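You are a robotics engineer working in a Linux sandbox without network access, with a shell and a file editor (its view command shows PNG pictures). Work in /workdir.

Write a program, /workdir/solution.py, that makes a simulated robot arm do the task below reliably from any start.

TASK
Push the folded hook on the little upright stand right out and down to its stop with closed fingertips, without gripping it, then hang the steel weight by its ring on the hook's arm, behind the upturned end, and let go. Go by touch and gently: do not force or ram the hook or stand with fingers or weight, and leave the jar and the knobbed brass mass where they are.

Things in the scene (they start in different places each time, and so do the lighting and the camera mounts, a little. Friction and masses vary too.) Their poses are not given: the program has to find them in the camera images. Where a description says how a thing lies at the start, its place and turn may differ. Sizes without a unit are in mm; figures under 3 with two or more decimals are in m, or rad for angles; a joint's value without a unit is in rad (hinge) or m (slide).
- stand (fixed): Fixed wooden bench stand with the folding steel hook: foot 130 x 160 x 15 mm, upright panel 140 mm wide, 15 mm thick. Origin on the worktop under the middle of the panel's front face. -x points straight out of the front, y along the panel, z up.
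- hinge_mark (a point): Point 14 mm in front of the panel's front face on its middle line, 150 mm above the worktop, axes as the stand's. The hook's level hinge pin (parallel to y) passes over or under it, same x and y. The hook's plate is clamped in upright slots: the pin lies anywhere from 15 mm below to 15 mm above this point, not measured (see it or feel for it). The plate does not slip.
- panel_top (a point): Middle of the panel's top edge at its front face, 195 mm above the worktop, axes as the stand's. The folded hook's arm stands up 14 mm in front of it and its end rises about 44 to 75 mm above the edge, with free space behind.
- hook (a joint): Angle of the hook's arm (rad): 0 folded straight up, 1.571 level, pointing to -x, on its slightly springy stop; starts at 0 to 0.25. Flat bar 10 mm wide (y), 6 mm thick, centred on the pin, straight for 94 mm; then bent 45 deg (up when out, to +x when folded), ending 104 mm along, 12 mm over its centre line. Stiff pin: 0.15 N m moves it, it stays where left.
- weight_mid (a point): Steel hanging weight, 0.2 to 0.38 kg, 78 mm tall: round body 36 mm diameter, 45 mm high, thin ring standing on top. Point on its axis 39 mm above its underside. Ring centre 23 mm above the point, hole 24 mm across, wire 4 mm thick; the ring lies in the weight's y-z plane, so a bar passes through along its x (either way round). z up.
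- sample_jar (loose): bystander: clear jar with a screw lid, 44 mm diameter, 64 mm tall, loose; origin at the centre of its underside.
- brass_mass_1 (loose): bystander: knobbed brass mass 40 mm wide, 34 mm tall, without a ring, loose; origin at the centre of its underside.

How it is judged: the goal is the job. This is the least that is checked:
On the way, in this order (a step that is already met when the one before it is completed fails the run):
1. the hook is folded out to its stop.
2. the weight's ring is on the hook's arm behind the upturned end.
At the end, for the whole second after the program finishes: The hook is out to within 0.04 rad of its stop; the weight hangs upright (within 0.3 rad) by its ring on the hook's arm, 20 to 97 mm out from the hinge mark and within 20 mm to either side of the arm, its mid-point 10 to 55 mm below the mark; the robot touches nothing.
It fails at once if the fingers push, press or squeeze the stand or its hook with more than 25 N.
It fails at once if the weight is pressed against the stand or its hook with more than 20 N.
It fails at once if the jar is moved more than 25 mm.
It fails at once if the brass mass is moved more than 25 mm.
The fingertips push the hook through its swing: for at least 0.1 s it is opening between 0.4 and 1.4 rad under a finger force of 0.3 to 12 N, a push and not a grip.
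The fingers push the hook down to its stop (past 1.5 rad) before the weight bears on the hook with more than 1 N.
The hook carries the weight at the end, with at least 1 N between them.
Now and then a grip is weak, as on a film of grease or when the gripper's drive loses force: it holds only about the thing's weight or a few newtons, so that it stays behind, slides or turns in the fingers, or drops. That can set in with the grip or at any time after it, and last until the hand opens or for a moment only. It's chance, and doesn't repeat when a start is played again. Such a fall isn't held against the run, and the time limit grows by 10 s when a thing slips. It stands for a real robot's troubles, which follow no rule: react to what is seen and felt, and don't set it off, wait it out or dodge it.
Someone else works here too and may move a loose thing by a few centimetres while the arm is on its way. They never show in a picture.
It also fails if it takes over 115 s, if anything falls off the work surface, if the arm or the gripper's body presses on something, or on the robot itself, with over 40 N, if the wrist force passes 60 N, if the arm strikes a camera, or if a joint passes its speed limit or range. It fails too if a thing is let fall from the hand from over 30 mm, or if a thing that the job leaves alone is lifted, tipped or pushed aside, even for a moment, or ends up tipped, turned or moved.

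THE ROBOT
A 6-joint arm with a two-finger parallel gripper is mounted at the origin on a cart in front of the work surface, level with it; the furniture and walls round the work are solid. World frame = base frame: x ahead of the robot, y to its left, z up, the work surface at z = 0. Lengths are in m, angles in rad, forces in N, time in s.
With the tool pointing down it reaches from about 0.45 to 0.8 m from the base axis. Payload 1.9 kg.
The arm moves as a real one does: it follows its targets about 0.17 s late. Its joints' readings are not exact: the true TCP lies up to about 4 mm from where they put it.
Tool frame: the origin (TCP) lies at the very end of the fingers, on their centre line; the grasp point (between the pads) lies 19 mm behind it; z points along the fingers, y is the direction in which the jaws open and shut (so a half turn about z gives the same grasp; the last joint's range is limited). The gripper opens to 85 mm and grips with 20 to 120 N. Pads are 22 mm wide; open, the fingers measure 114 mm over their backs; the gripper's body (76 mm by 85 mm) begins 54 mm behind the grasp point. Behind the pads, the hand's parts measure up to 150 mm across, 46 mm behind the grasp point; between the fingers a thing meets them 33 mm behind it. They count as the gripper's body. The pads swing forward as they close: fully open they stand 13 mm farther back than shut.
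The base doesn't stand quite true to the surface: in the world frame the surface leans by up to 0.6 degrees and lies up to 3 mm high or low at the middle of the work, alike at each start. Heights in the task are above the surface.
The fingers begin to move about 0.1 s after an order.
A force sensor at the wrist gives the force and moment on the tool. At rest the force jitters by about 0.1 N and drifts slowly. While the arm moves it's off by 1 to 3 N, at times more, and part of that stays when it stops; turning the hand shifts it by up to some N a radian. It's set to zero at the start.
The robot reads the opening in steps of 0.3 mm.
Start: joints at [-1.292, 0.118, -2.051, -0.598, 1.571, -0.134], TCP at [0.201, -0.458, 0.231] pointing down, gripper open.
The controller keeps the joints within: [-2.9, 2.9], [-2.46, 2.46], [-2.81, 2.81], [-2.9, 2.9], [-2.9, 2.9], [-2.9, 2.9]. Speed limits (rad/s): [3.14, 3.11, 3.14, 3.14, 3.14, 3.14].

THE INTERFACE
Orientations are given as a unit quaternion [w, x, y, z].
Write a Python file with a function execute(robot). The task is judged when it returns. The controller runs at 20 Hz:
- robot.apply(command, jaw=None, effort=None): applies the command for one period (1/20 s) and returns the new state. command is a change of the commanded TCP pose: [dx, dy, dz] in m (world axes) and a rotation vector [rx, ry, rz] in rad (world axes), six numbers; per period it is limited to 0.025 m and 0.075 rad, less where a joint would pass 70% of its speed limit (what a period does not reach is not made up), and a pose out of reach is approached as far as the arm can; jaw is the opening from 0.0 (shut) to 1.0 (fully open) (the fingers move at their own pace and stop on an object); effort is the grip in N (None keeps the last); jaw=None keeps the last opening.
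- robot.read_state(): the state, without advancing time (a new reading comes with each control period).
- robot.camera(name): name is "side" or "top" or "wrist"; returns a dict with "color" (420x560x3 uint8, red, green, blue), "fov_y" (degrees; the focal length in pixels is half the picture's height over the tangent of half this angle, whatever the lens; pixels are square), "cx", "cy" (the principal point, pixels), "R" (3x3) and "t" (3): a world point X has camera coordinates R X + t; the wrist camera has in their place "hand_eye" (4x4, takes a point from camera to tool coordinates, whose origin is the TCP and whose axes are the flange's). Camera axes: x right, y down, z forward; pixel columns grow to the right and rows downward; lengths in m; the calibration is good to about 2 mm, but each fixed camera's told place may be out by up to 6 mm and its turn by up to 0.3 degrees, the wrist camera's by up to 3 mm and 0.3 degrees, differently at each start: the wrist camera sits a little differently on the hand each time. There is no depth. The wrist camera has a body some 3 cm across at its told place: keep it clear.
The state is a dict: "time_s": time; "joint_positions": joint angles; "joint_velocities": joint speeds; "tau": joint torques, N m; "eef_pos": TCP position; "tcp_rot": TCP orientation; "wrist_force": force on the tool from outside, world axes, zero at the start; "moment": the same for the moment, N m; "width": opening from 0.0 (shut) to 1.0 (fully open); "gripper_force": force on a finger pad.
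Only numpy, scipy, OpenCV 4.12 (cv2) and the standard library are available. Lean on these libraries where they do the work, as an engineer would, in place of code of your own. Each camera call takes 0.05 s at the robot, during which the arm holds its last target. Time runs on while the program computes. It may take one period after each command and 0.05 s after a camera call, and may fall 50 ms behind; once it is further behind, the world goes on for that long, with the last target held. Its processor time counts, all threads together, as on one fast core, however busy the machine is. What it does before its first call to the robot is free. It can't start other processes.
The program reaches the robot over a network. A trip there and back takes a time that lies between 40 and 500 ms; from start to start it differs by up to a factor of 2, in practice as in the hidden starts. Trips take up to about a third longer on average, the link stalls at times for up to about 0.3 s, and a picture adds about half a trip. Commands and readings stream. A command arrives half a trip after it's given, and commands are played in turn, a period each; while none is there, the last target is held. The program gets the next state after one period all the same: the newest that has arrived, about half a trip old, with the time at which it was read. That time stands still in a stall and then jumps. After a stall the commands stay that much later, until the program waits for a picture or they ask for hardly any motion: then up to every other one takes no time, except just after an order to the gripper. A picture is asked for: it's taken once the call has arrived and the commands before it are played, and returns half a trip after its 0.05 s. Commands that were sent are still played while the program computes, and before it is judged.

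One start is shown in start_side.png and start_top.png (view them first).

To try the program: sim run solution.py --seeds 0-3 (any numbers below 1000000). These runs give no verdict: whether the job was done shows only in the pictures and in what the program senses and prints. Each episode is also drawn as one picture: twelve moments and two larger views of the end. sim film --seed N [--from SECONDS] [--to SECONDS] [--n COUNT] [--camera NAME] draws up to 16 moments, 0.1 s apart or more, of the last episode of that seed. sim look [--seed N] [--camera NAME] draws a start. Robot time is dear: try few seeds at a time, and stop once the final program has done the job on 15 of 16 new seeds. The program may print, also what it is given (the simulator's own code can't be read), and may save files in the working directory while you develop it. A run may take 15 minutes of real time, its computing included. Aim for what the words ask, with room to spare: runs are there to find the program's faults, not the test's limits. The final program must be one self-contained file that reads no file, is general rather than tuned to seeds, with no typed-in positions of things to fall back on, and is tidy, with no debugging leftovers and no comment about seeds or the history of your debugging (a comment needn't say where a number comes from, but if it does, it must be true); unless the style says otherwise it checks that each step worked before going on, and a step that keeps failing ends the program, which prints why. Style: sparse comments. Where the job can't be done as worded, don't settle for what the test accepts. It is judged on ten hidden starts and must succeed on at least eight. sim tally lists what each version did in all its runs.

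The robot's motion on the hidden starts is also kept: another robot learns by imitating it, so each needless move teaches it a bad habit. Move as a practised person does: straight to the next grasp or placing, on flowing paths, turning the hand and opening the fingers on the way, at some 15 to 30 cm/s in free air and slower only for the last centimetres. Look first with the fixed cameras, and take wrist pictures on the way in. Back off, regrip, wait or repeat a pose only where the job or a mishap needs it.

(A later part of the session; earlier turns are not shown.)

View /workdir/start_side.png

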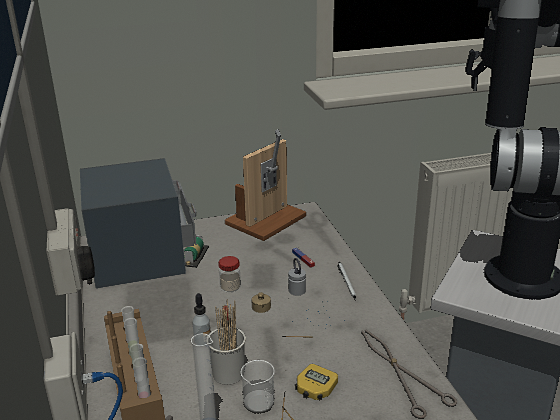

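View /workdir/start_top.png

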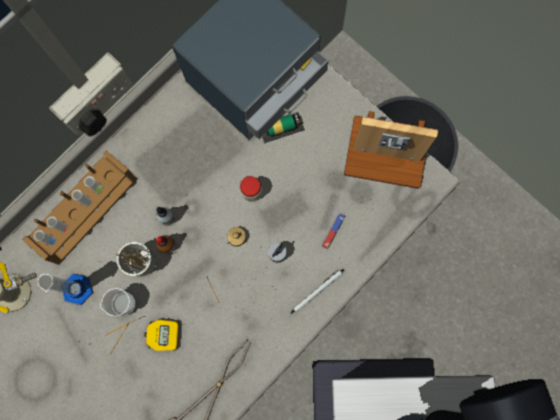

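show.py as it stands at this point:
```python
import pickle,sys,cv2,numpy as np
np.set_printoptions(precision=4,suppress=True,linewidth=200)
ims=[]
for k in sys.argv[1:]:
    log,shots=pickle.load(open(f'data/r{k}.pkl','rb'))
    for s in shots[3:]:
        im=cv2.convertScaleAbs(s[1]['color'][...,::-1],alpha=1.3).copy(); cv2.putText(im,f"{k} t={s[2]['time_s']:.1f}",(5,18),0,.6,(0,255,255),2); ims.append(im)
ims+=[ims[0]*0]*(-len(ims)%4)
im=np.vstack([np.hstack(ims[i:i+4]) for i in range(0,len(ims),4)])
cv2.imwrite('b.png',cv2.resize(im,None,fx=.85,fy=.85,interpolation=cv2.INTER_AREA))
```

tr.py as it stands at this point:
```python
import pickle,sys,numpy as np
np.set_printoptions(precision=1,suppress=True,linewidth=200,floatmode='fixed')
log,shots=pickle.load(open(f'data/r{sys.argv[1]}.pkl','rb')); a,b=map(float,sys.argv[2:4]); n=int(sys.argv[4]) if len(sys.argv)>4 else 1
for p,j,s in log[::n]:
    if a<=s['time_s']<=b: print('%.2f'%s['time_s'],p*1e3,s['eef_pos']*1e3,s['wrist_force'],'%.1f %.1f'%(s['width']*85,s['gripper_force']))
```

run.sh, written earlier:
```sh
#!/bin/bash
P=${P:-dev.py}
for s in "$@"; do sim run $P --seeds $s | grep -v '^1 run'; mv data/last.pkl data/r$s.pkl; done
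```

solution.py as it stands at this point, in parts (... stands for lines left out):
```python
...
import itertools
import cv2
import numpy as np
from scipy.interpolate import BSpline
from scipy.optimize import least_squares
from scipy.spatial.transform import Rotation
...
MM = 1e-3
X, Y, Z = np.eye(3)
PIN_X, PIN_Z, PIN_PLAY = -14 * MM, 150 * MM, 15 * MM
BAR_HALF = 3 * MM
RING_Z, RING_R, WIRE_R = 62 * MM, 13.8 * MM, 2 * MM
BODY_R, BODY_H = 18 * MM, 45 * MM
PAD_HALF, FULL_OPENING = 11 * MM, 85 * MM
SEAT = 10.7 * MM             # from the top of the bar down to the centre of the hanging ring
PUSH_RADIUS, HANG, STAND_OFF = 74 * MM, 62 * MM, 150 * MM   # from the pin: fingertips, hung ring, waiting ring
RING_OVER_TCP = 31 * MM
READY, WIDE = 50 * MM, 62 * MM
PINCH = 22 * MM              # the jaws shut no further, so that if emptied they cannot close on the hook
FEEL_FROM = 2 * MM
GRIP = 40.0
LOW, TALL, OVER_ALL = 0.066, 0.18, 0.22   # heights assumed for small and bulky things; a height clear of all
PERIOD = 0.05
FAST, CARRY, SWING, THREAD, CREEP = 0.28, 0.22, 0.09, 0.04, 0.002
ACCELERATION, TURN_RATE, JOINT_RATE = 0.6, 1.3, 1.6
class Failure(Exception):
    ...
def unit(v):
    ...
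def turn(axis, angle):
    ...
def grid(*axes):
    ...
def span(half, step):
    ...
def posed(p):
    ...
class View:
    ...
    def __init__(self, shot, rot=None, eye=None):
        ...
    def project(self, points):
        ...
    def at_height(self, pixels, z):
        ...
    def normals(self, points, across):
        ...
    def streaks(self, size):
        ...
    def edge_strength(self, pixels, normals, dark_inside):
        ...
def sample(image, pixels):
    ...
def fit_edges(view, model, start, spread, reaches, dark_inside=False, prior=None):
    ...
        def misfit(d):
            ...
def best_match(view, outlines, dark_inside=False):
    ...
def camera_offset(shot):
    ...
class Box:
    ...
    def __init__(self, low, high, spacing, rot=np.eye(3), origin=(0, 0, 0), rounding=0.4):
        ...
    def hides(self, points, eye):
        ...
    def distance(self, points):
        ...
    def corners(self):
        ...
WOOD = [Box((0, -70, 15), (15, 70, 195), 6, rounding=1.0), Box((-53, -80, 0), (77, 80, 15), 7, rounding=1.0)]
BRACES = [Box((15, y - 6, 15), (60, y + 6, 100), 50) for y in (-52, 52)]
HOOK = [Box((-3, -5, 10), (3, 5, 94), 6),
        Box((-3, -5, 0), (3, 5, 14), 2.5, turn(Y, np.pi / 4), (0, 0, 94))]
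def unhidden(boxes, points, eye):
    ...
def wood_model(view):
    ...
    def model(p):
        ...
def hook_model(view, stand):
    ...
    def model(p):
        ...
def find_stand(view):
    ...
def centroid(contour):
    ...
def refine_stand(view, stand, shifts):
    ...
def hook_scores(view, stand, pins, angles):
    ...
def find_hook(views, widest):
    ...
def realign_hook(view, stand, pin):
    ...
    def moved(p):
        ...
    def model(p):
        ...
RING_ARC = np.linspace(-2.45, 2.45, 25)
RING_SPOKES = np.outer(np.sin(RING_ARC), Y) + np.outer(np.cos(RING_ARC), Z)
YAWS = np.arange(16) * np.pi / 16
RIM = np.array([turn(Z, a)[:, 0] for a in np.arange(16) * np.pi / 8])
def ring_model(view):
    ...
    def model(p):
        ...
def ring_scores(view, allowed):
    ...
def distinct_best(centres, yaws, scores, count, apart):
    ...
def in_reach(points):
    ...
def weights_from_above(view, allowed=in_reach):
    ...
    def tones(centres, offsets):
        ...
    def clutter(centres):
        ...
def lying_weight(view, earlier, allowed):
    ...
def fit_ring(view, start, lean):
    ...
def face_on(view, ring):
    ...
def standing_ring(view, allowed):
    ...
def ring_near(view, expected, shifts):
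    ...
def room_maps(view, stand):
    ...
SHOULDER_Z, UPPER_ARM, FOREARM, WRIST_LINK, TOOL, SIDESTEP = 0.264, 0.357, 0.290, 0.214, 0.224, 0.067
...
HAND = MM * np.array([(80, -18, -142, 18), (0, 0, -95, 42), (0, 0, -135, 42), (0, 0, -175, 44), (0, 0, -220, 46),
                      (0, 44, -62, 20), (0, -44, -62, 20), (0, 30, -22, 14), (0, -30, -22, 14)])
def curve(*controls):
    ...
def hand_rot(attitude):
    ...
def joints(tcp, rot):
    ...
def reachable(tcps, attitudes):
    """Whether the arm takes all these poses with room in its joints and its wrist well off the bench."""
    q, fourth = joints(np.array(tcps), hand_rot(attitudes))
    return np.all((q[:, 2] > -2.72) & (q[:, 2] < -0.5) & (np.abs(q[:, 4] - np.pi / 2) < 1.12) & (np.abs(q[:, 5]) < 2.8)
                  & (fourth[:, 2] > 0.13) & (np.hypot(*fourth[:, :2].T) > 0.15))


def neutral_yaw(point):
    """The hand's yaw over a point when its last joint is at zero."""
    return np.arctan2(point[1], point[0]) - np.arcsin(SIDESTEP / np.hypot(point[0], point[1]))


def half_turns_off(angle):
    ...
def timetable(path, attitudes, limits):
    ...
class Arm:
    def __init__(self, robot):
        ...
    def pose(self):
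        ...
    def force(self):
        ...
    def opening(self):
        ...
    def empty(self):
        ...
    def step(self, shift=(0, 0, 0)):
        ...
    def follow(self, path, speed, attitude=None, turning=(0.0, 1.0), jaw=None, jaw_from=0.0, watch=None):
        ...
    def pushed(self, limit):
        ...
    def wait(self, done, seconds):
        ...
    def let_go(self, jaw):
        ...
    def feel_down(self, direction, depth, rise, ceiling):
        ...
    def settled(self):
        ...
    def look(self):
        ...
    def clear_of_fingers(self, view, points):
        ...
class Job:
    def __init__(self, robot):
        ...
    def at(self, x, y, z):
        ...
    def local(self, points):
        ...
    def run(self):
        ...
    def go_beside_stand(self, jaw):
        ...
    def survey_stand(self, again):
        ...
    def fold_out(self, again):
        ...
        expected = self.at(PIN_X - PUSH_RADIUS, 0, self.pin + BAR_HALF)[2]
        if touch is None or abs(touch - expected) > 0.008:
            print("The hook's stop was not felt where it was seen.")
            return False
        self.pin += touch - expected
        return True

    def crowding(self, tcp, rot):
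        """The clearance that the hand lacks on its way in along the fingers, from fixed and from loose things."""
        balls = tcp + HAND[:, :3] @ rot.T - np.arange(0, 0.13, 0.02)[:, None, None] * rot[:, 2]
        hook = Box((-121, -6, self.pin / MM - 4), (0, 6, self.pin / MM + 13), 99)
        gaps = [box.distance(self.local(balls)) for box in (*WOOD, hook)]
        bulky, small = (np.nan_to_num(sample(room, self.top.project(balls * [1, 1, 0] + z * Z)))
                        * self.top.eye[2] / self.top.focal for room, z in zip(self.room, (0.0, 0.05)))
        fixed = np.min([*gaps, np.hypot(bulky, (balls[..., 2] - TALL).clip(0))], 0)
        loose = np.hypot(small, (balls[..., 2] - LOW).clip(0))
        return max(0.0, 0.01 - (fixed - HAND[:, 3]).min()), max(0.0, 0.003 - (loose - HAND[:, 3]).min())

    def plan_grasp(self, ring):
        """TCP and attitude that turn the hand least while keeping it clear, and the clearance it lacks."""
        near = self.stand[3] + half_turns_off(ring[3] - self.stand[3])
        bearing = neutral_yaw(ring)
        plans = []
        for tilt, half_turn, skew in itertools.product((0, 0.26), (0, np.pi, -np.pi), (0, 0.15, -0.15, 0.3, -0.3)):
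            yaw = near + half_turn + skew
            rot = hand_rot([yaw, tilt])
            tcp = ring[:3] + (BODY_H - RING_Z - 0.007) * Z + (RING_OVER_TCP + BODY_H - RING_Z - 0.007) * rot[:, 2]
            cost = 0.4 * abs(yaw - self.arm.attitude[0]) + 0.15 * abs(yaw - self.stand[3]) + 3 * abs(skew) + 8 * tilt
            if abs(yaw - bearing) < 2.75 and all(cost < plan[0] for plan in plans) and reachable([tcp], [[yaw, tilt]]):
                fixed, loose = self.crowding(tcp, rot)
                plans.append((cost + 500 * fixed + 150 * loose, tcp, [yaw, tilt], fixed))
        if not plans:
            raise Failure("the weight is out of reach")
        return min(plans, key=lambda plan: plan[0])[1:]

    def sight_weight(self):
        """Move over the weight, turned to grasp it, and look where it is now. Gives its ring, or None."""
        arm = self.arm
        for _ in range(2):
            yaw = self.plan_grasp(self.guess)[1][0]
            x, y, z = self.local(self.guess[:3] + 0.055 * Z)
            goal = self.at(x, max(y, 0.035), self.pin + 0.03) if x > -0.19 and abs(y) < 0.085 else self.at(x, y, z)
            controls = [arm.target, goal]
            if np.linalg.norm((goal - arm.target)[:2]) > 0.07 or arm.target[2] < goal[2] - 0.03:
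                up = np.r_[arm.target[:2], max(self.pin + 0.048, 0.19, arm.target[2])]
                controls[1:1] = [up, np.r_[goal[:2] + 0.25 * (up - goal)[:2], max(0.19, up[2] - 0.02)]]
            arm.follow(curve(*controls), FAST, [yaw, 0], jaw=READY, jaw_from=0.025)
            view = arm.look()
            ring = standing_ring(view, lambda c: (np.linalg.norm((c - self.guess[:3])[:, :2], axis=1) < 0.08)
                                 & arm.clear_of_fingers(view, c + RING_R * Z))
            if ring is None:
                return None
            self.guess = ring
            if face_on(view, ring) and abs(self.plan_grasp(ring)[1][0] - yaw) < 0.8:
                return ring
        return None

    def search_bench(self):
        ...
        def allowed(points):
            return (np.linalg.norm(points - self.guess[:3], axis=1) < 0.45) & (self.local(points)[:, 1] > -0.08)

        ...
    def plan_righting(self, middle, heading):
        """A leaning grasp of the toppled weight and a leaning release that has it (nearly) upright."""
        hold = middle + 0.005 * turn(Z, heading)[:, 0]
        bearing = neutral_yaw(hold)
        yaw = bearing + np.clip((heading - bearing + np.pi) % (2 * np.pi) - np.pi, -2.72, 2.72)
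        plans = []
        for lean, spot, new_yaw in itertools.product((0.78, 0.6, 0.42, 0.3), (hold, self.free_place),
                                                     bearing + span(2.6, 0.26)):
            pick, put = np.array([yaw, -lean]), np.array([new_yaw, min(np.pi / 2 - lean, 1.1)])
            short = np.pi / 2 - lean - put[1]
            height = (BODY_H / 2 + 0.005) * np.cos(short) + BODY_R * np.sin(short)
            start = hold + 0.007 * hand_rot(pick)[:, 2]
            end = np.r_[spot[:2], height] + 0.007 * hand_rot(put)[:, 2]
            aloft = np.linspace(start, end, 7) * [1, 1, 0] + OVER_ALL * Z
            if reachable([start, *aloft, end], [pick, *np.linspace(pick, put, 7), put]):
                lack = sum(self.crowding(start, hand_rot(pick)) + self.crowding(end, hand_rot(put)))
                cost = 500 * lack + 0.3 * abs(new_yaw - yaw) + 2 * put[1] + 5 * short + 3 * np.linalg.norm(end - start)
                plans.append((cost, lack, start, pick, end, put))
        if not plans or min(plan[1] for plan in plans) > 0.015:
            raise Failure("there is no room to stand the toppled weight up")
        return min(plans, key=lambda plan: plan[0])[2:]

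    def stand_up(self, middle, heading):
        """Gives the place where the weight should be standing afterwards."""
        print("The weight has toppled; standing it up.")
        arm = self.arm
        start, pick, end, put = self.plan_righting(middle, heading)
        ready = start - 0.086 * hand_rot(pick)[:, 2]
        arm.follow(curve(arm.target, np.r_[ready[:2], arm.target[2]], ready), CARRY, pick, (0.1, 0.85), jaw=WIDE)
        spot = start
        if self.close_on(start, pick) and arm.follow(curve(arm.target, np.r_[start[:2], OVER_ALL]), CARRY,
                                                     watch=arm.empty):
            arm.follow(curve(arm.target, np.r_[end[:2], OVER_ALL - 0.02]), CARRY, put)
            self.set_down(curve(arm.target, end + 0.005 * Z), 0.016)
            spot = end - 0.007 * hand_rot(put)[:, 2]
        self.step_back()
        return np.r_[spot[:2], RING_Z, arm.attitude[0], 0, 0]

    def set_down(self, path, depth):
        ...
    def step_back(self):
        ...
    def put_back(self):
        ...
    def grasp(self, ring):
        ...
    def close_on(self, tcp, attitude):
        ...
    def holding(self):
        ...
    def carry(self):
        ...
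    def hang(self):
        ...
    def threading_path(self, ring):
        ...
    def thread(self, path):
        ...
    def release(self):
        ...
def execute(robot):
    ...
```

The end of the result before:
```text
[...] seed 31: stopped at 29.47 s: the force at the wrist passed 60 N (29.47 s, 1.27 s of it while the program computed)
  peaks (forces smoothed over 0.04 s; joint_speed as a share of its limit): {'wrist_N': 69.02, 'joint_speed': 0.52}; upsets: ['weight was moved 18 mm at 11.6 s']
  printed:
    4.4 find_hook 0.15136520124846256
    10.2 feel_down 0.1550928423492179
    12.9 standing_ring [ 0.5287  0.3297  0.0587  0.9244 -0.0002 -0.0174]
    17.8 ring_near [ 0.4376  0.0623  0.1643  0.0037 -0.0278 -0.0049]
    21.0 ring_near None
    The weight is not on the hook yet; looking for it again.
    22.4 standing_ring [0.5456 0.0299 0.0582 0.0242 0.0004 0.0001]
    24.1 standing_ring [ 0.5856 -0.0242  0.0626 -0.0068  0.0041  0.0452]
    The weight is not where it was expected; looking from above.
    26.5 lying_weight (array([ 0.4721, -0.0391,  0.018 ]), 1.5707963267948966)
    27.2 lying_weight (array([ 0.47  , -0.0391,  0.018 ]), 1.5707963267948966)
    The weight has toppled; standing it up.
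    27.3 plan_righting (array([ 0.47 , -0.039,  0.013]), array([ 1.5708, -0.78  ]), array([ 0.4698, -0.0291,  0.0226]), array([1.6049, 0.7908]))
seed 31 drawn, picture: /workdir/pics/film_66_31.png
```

```bash
cd /workdir; python3 show.py 30 31; sim film --seed 31 --from 17.5 --to 29.4 --n 16; python3 tr.py 28 11.5 13.5 2; echo; python3 tr.py 28 51.5 54.5 2
```

View /workdir/b.png

View /workdir/pics/part_3_31.png

```text
picture: /workdir/pics/part_3_31.png
11.52 [488.7 123.3 135.8] [489.9 122.7 137.5] [ 1.5 -0.3  2.4] 0.0 0.8
11.59 [488.5 123.3 135.6] [489.8 122.7 137.4] [ 1.4 -0.2  2.1] 0.0 0.8
11.68 [488.3 123.4 135.4] [489.7 122.8 137.2] [ 1.5 -0.3  2.1] 0.0 0.8
11.78 [488.1 123.4 135.2] [489.6 122.8 137.1] [ 2.0 -0.2  2.4] -0.0 1.1
11.92 [487.9 123.5 135.0] [489.5 122.8 137.1] [ 2.9 -0.5  3.4] -0.0 1.6
12.02 [487.7 123.5 134.8] [489.5 122.8 137.1] [ 3.4 -0.8  4.2] -0.0 2.0
12.11 [487.5 123.6 134.6] [489.4 122.9 137.0] [ 4.3 -1.1  5.2] -0.0 2.4
12.22 [487.5 123.6 137.7] [489.4 122.9 137.0] [ 4.9 -1.7  6.0] -0.0 2.8
12.32 [487.5 123.5 146.6] [489.4 122.9 137.0] [ 5.3 -2.0  6.3] -0.0 3.0
12.38 [487.5 123.1 161.6] [489.4 122.9 136.9] [ 5.8 -1.9  6.7] -0.0 3.2
12.46 [487.4 122.0 182.6] [489.4 122.9 136.9] [ 6.1 -2.2  7.1] -0.0 3.3
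12.56 [487.3 119.3 209.1] [489.4 122.9 136.9] [ 6.5 -2.5  7.3] -0.0 3.5
12.72 [487.1 114.3 236.6] [489.3 123.0 136.9] [ 6.7 -2.7  8.4] -0.0 4.0
12.83 [486.7 105.9 262.8] [486.6 122.9 137.2] [1.1 0.5 1.0] 0.0 0.5
12.92 [486.2  94.7 282.3] [483.5 122.8 141.3] [-0.8  0.5 -1.4] 0.0 0.0
13.00 [485.6  81.9 294.1] [483.6 122.9 152.5] [-0.5  0.1 -0.0] 0.0 0.0
13.03 [485.0  67.3 299.9] [483.9 122.9 158.3] [ 0.5 -0.5 -0.0] 0.0 0.0
13.22 [484.2  49.4 300.7] [484.5 121.5 202.8] [-0.1 -1.1 -0.7] 0.0 0.0
13.29 [483.1  27.1 299.8] [484.9 118.7 220.9] [-0.5  0.5  0.7] 0.0 0.0
13.39 [482.3   9.4 297.1] [485.3 111.8 247.4] [0.5 0.5 1.1] 0.0 0.0

51.53 [365.6 275.2  33.8] [366.3 275.3  92.2] [-0.4  0.5  0.6] 50.1 0.0
51.69 [365.6 275.2  30.4] [365.6 274.9  69.7] [ 0.1 -0.0 -0.1] 50.1 0.0
51.80 [365.6 275.2  29.8] [365.3 274.7  57.3] [ 0.4 -0.9 -0.5] 50.1 0.0
51.92 [365.6 275.2  29.8] [365.2 274.7  46.7] [-0.5 -0.1  0.3] 50.1 0.0
52.03 [365.6 275.2  29.8] [365.2 274.7  39.9] [-0.5  0.0 -0.2] 50.1 0.0
52.13 [365.6 275.2  29.8] [365.3 274.8  35.3] [-0.6 -0.1  0.3] 50.1 0.0
52.23 [365.6 275.2  29.8] [365.3 274.8  32.1] [-0.2 -0.2  0.3] 50.1 0.0
52.33 [365.6 275.2  29.8] [365.2 274.7  30.6] [-0.1 -0.5  0.4] 50.1 0.0
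52.42 [365.6 275.2  29.8] [365.4 274.8  30.5] [-0.3 -0.4  0.2] 50.1 0.0
52.52 [365.6 275.2  29.8] [365.5 274.9  30.6] [-0.0 -0.5  0.2] 50.1 0.0
52.61 [365.6 275.2  29.8] [365.5 274.9  30.5] [-0.0 -0.6  0.0] 43.0 0.0
52.74 [365.6 275.2  29.8] [365.8 275.0  30.8] [-0.3 -0.7  3.1] 33.5 39.3
52.83 [365.6 275.2  32.8] [365.8 275.1  30.8] [-0.3 -0.7  3.1] 33.5 39.3
52.93 [365.6 275.1  41.8] [365.8 275.1  30.8] [-0.4 -0.6  3.2] 33.5 39.3
52.97 [365.5 274.9  56.8] [365.8 275.1  30.8] [-0.6 -0.5  3.7] 33.5 39.4
53.07 [365.4 274.4  77.4] [365.8 275.0  30.8] [-0.4 -0.7  7.6] 33.5 39.8
53.21 [365.1 273.2  99.2] [365.8 275.1  30.8] [-0.6 -0.9  7.3] 33.5 39.8
53.27 [364.7 271.5 117.1] [365.8 275.1  30.8] [-0.6 -0.8  7.0] 33.5 39.7
53.38 [364.2 269.1 131.7] [364.6 274.4  31.4] [-0.8 -0.8 -3.0] 33.5 39.6
53.48 [363.3 265.3 142.7] [364.1 274.1  38.9] [ 0.4 -0.5 -3.1] 33.5 35.5
53.63 [362.2 260.7 146.4] [363.0 273.5  62.5] [0.6 0.3 0.2] 30.1 5.7
53.73 [362.2 257.7 145.7] [363.0 273.5  83.3] [-1.0 -0.2 -0.5] 22.2 0.0
53.79 [362.5 260.6 140.5] [363.0 273.5  95.6] [0.7 0.6 0.5] 21.9 0.0
53.88 [362.7 263.6 135.2] [362.8 272.5 112.6] [-0.3  0.4  0.9] 21.9 0.0
53.98 [362.9 266.1 130.7] [362.2 270.4 126.6] [0.6 0.7 0.7] 21.9 0.0
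54.11 [363.1 268.7 126.1] [361.4 265.8 140.8] [-0.4 -0.3  0.5] 21.9 0.0
54.23 [363.4 272.2 119.9] [362.7 262.1 146.6] [ 0.3 -0.3  1.0] 21.9 0.0
54.33 [363.5 273.8 117.0] [361.9 261.0 144.6] [-0.2 -0.6  0.9] 21.9 0.0
54.42 [363.5 273.8 117.0] [362.7 261.4 141.1] [ 0.1 -0.2  1.3] 21.9 0.0
54.50 [363.5 273.8 117.0] [363.4 262.5 136.8] [ 0.1 -0.4 -1.4] 21.9 0.0
```

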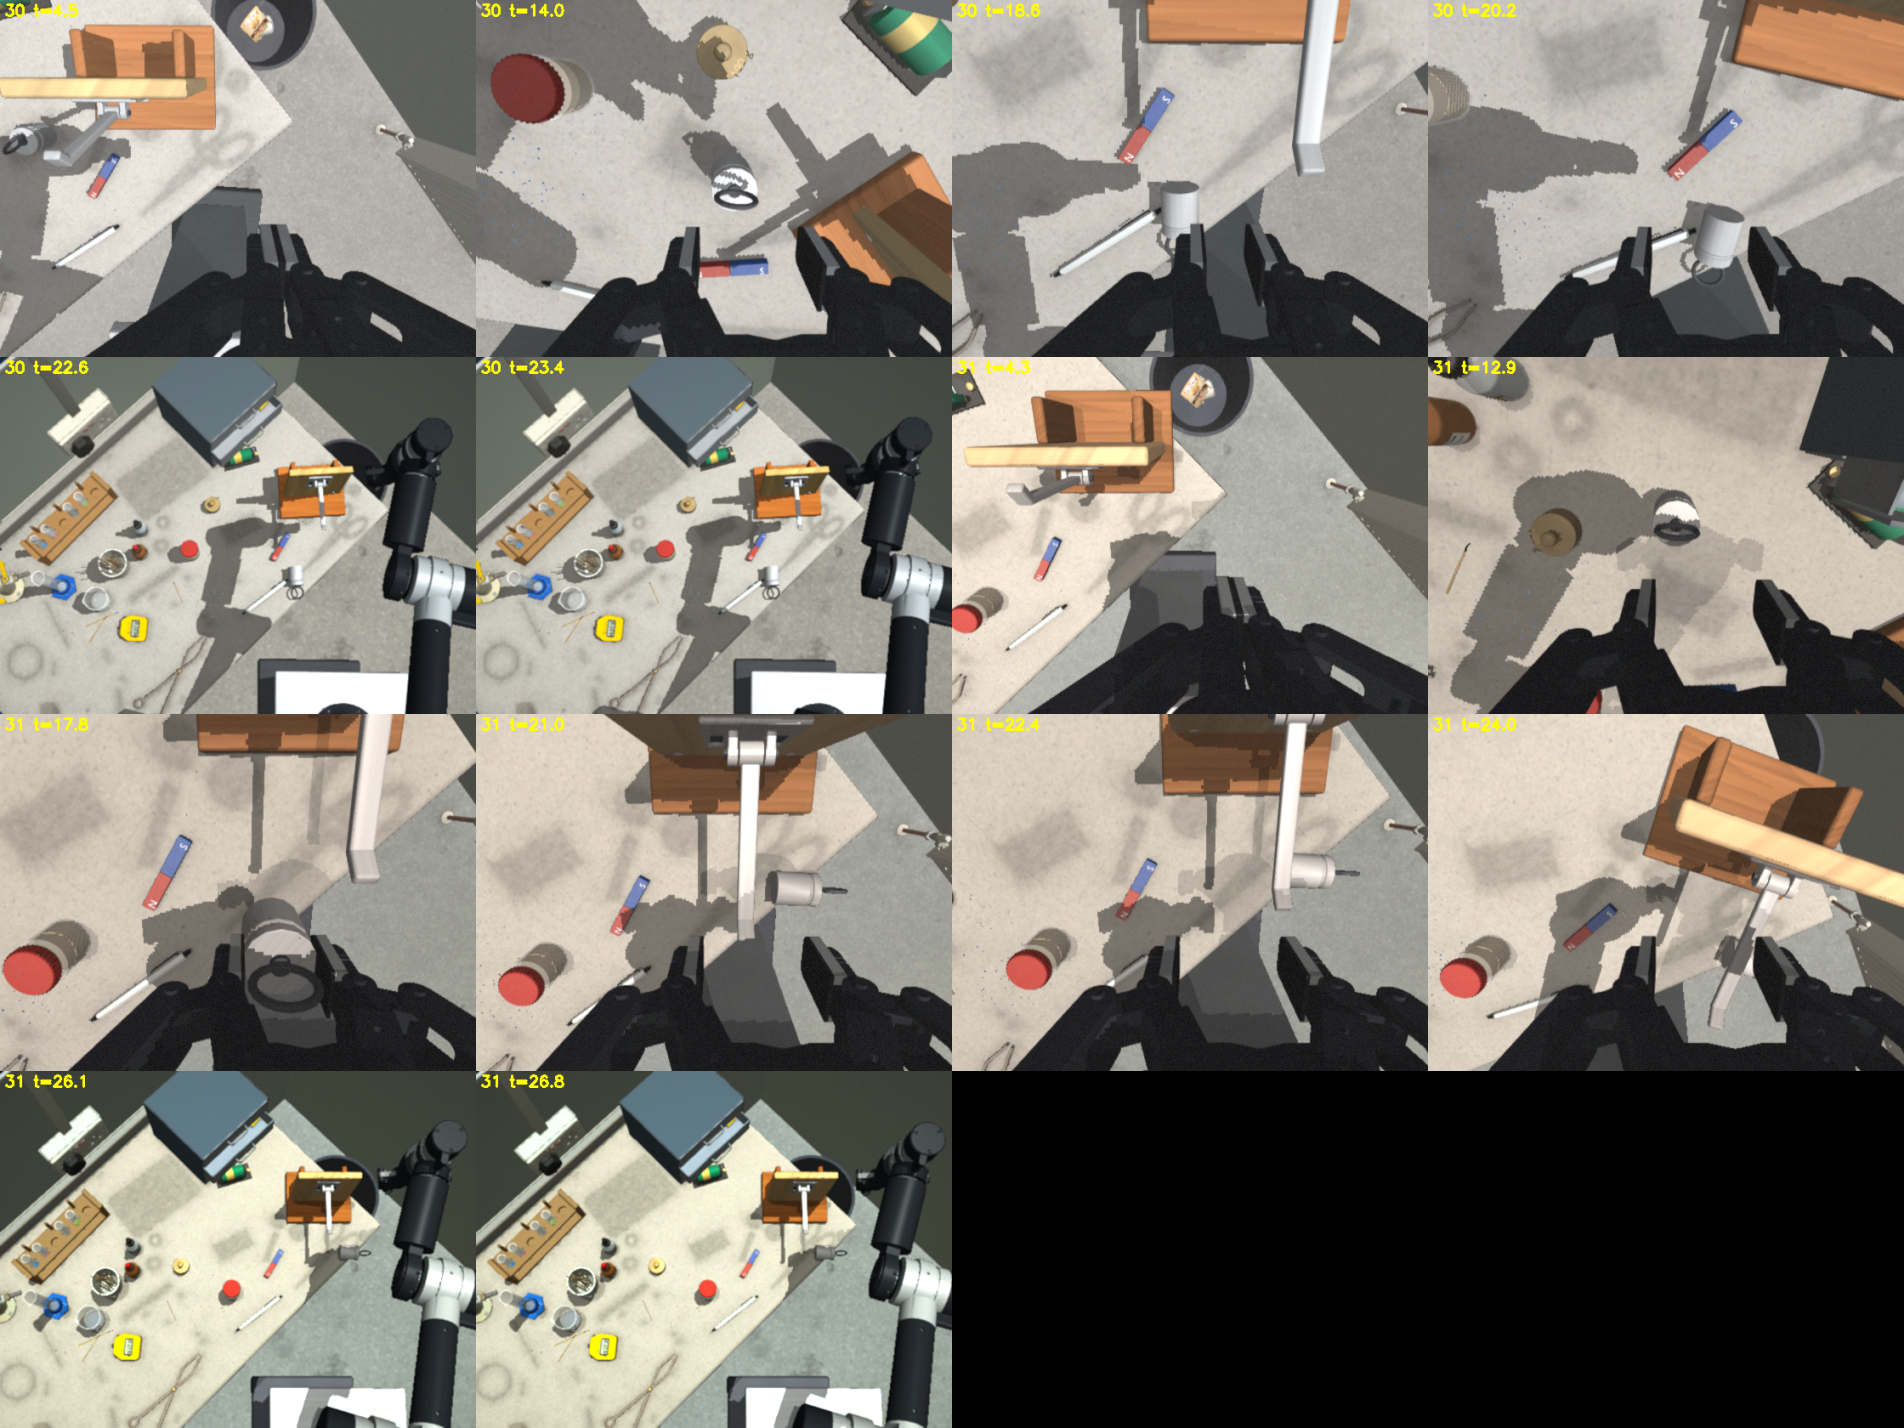

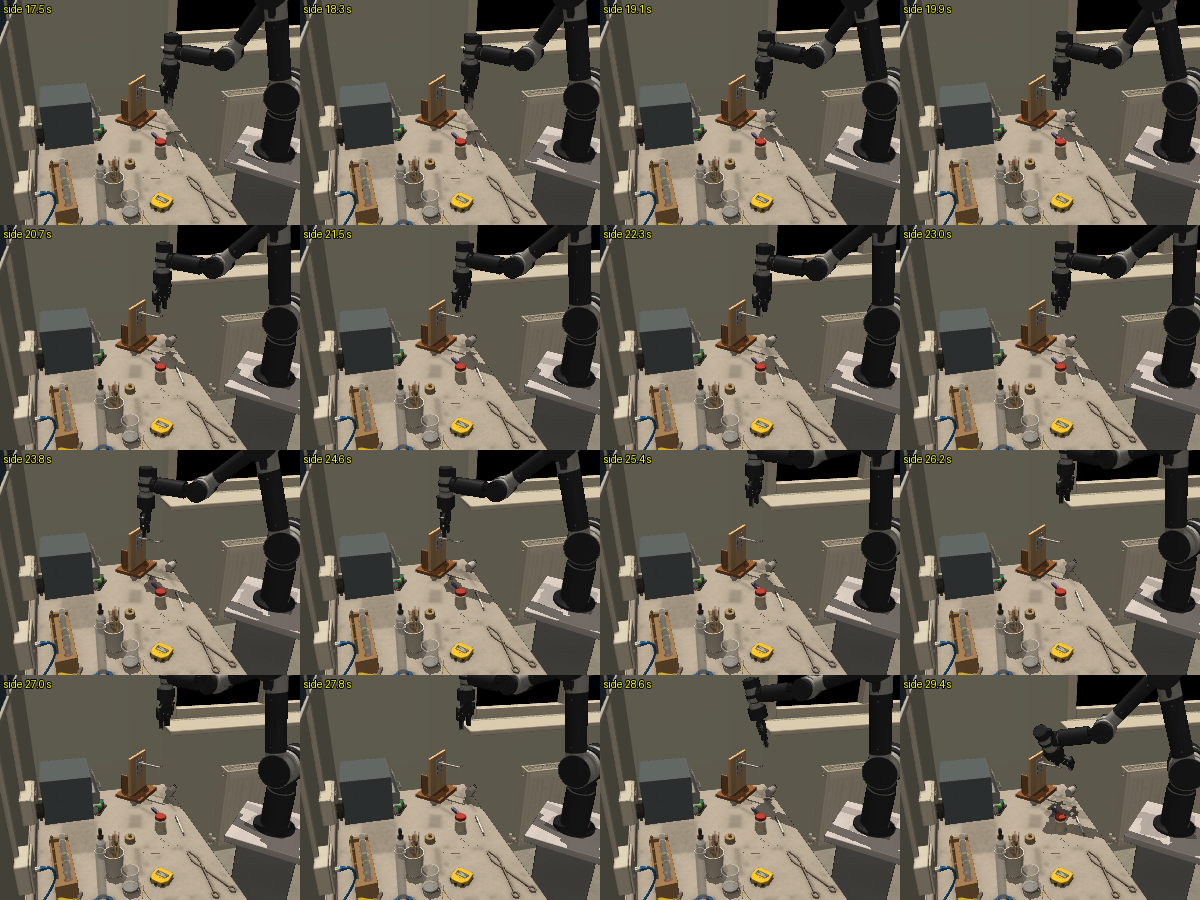

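```bash
cd /workdir; python3 - <<'E'
s=open('solution.py').read()
def rep(a,b):
    global s
    assert s.count(a)==1,(a,s.count(a)); s=s.replace(a,b)
rep("(self.local(points)[:, 1] > -0.08)","(self.local(points)[:, 1] > -0.14)")
rep("itertools.product((0.78, 0.6, 0.42, 0.3), (hold","itertools.product((0.78, 0.6, 0.4, 0.2, 0.0), (hold")
rep("min(np.pi / 2 - lean, 1.1)","min(np.pi / 2 - lean, 1.2)")
rep('''    def crowding(self, tcp, rot):
        """The clearance that the hand lacks on its way in along the fingers, from fixed and from loose things."""
        balls = tcp + HAND[:, :3] @ rot.T - np.arange(0, 0.13, 0.02)[:, None, None] * rot[:, 2]
''','''    def crowding(self, tcps, rot):
        """The clearance that the hand lacks at these places, from fixed and from loose things."""
        balls = tcps[:, None] + HAND[:, :3] @ rot.T
''')
rep("fixed, loose = self.crowding(tcp, rot)","fixed, loose = self.crowding(np.linspace(tcp, tcp - 0.12 * rot[:, 2], 7), rot)")
rep('''                lack = sum(self.crowding(start, hand_rot(pick)) + self.crowding(end, hand_rot(put)))
''','''                lack = sum(self.crowding(ways_up(start, pick), hand_rot(pick))
                           + self.crowding(ways_up(end, put), hand_rot(put)))
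''')
rep("def neutral_yaw",'''def ways_up(tcp, attitude):
    """Places passed when rising from tcp, straight up or after backing off along the fingers."""
    back = tcp - 0.08 * hand_rot(attitude)[:, 2]
    return np.vstack([np.linspace(low, np.r_[low[:2], OVER_ALL], 8) for low in (tcp, (tcp + back) / 2, back)])


def neutral_yaw''')
rep("curve(arm.target, np.r_[ready[:2], arm.target[2]], ready), CARRY, pick, (0.1, 0.85)","curve(arm.target, np.r_[ready[:2], arm.target[2]], np.r_[ready[:2], OVER_ALL], ready),\n                   CARRY, pick, (0.05, 0.7)")
rep('''                                 & arm.clear_of_fingers(view, c + RING_R * Z))''','''                                 & (WOOD[1].distance(self.local(c) * [1, 1, 0]) > BODY_R)
                                 & arm.clear_of_fingers(view, c + RING_R * Z))''')
open('solution.py','w').write(s)
E
awk 'length>120' solution.py; python3 - <<'E'
import pickle,numpy as np
log,S=pickle.load(open('/workdir/data/r28.pkl','rb')); print([(round(s['time_s'],1),s['wrist_force'].round(0)) for p,j,s in log if np.linalg.norm(s['wrist_force'])>15][::3])
E
echo 1.0 > delay; P=drop.py ./run.sh 30;  echo 3.4 > delay; P=drop.py ./run.sh 31; echo 1.6 > delay; P=drop.py ./run.sh 32 33
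```

```text
[(47.0, array([-3., -2., 16.])), (47.1, array([-3., -2., 21.]))]
seed 30: stopped at 53.42 s: the arm or the gripper's body pressed on something with over 40 N (gripper body on weight_c1) (53.42 s, 2.89 s of it while the program computed)
  peaks (forces smoothed over 0.04 s; joint_speed as a share of its limit): {'wrist_N': 14.71, 'joint_speed': 0.51}
  printed:
    4.6 find_hook 0.15568871672574072
    11.7 feel_down 0.15852757190825284
    14.1 standing_ring [ 0.4966  0.2288  0.0593  0.9028 -0.0001 -0.0053]
    The weight is not on the hook yet; looking for it again.
    20.2 standing_ring [0.3713 0.1354 0.06   1.9243 0.0009 0.0332]
    22.6 standing_ring [ 0.3583  0.1457  0.0587  0.646   0.0003 -0.0063]
    The weight is not where it was expected; looking from above.
    25.4 lying_weight (array([0.3636, 0.111 , 0.018 ]), 3.5342917352885173)
    26.4 lying_weight (array([0.3636, 0.111 , 0.018 ]), 3.5342917352885173)
    The weight has toppled; standing it up.
    26.4 plan_righting (array([0.359 , 0.1091, 0.011 ]), array([-2.6045, -0.    ]), array([0.3581, 0.1026, 0.0296]), array([-1.7045,  1.2   ]))
    39.1 feel_down 0.025438114953322207
    43.5 standing_ring None
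    The weight is not where it was expected; looking from above.
    46.5 lying_weight (array([0.5595, 0.1694, 0.018 ]), 3.272492347489368)
    47.1 lying_weight (array([0.3789, 0.0707, 0.018 ]), 2.0943951023931953)
    48.1 lying_weight (array([0.3789, 0.0707, 0.018 ]), 2.0943951023931953)
    The weight has toppled; standing it up.
    48.2 plan_righting (array([0.3789, 0.0707, 0.013 ]), array([ 2.0944, -0.78  ]), array([0.3763, 0.08  , 0.0226]), array([1.5812, 0.7908]))
seed 30 drawn, picture: /workdir/pics/film_67_30.png
seed 31: ran (50.86 s, 4.02 s of it while the program computed)
  peaks (forces smoothed over 0.04 s; joint_speed as a share of its limit): {'wrist_N': 11.55, 'joint_speed': 0.51}; upsets: ['weight was moved 18 mm at 11.6 s']
  printed:
    4.4 find_hook 0.1511826383142253
    10.2 feel_down 0.15510972323147543
    12.8 standing_ring [ 0.5289  0.33    0.0597  0.9265 -0.0001 -0.014 ]
    17.7 ring_near [ 0.4374  0.0623  0.1635  0.0017 -0.0355 -0.0029]
    20.9 ring_near None
    The weight is not on the hook yet; looking for it again.
    22.3 standing_ring None
    The weight is not where it was expected; looking from above.
    24.8 lying_weight (array([ 0.4682, -0.04  ,  0.018 ]), 4.71238898038469)
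    25.8 lying_weight (array([ 0.4703, -0.0421,  0.018 ]), 4.71238898038469)
    26.8 lying_weight (array([ 0.4703, -0.0421,  0.018 ]), 4.71238898038469)
    The weight has toppled; standing it up.
    26.9 plan_righting (array([ 0.4703, -0.0422,  0.013 ]), array([-1.5708, -0.78  ]), array([ 0.4738, -0.0436,  0.0226]), array([0.7979, 0.7908]))
    37.0 feel_down 0.02917217953436107
    42.8 standing_ring [ 0.4726 -0.045   0.0568  2.1483 -0.0009 -0.0115]
    44.9 standing_ring [ 0.4721 -0.0452  0.0615  2.1781 -0.0002  0.0064]
    The weight is not where it was expected; looking from above.
    47.4 lying_weight (array([0.5234, 0.0776, 0.018 ]), 3.4033920413889427)
    48.4 lying_weight (array([0.4908, 0.0459, 0.018 ]), 2.6179938779914944)
    49.4 lying_weight (array([0.4908, 0.0459, 0.018 ]), 2.6179938779914944)
    The weight has toppled; standing it up.
    Stopped: there is no room to stand the toppled weight up
seed 31 drawn, picture: /workdir/pics/film_68_31.png
seed 32: ran (56.58 s, 1.99 s of it while the program computed)
  peaks (forces smoothed over 0.04 s; joint_speed as a share of its limit): {'wrist_N': 21.24, 'joint_speed': 0.46}
  printed:
    5.0 find_hook 0.1526246476227253
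    12.1 feel_down 0.15589473368552356
    14.8 standing_ring [ 0.5303  0.3703  0.0596  2.8877  0.0003 -0.001 ]
    The weight is not on the hook yet; looking for it again.
    21.4 standing_ring None
    The weight is not where it was expected; looking from above.
    24.4 lying_weight (array([0.3772, 0.1102, 0.018 ]), 3.796091123087667)
    25.3 lying_weight (array([0.3811, 0.1085, 0.018 ]), 3.665191429188092)
    26.3 lying_weight (array([0.3811, 0.1085, 0.018 ]), 3.665191429188092)
    The weight has toppled; standing it up.
    26.3 plan_righting (array([0.3767, 0.106 , 0.011 ]), array([-2.6178, -0.    ]), array([0.3775, 0.0995, 0.0296]), array([-1.4578,  1.2   ]))
    39.2 feel_down 0.025473854552976034
    43.9 standing_ring [ 0.3781  0.1191  0.0591  1.4978 -0.0002 -0.0037]
    48.6 ring_near [ 0.4101  0.1153  0.1641 -0.0783 -0.0061  0.0073]
    52.8 feel_down 0.11317905814946924
    55.0 ring_near [ 0.4969  0.0993  0.1444 -0.0755 -0.0025  0.0002]
    The weight hangs on the hook.
seed 32 drawn, picture: /workdir/pics/film_69_32.png
seed 33: ran (71.89 s, 5.45 s of it while the program computed)
  peaks (forces smoothed over 0.04 s; joint_speed as a share of its limit): {'wrist_N': 38.57, 'joint_speed': 0.51}; upsets: ['weight was moved 18 mm at 12.1 s']
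  printed:
    4.6 find_hook 0.14879220578694521
    10.7 feel_down 0.15295423873409217
    13.3 standing_ring [ 0.345   0.2915  0.0608  1.9743 -0.     -0.0036]
    The weight is not on the hook yet; looking for it again.
    19.6 standing_ring [0.435  0.1657 0.0658 1.0328 0.0003 0.0392]
    22.1 standing_ring None
    The weight is not where it was expected; looking from above.
    24.7 lying_weight (array([ 0.6225, -0.0125,  0.018 ]), 3.5342917352885173)
    25.7 lying_weight (array([0.4187, 0.0609, 0.018 ]), 4.843288674284264)
    26.6 lying_weight (array([ 0.6192, -0.0165,  0.018 ]), 3.665191429188092)
    27.5 lying_weight (array([0.4187, 0.0609, 0.018 ]), 4.843288674284264)
    28.4 lying_weight (array([ 0.6192, -0.0165,  0.018 ]), 3.665191429188092)
    29.4 lying_weight (array([ 0.6192, -0.0165,  0.018 ]), 3.665191429188092)
    The weight has toppled; standing it up.
    29.5 plan_righting (array([ 0.6149, -0.019 ,  0.011 ]), array([-2.618, -0.   ]), array([0.3459, 0.285 , 0.0296]), array([-1.44,  1.2 ]))
    37.6 standing_ring None
    The weight is not where it was expected; looking from above.
    40.1 lying_weight (array([ 0.6215, -0.0104,  0.018 ]), 3.665191429188092)
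    41.0 lying_weight (array([ 0.6192, -0.0165,  0.018 ]), 3.665191429188092)
    41.8 lying_weight (array([0.4187, 0.0609, 0.018 ]), 4.843288674284264)
    42.7 lying_weight (array([0.4187, 0.0609, 0.018 ]), 4.843288674284264)
    The weight has toppled; standing it up.
    42.8 plan_righting (array([0.4191, 0.0573, 0.0111]), array([-1.4399, -0.2   ]), array([0.3466, 0.2851, 0.0276]), array([-1.3265,  1.2   ]))
    53.6 feel_down 0.02893631664636382
    58.0 standing_ring [ 0.3445  0.2952  0.0599  2.7577  0.0001 -0.0002]
    59.8 standing_ring [ 0.3443  0.2954  0.0609  2.7753 -0.0003 -0.0006]
    64.4 ring_near [ 0.4073  0.1336  0.1606 -0.1137 -0.0188  0.0079]
    68.3 feel_down 0.11149106869085446
    70.4 ring_near [ 0.4921  0.0963  0.1423 -0.1138  0.0096 -0.002 ]
    The weight hangs on the hook.
seed 33 drawn, picture: /workdir/pics/film_70_33.png
```

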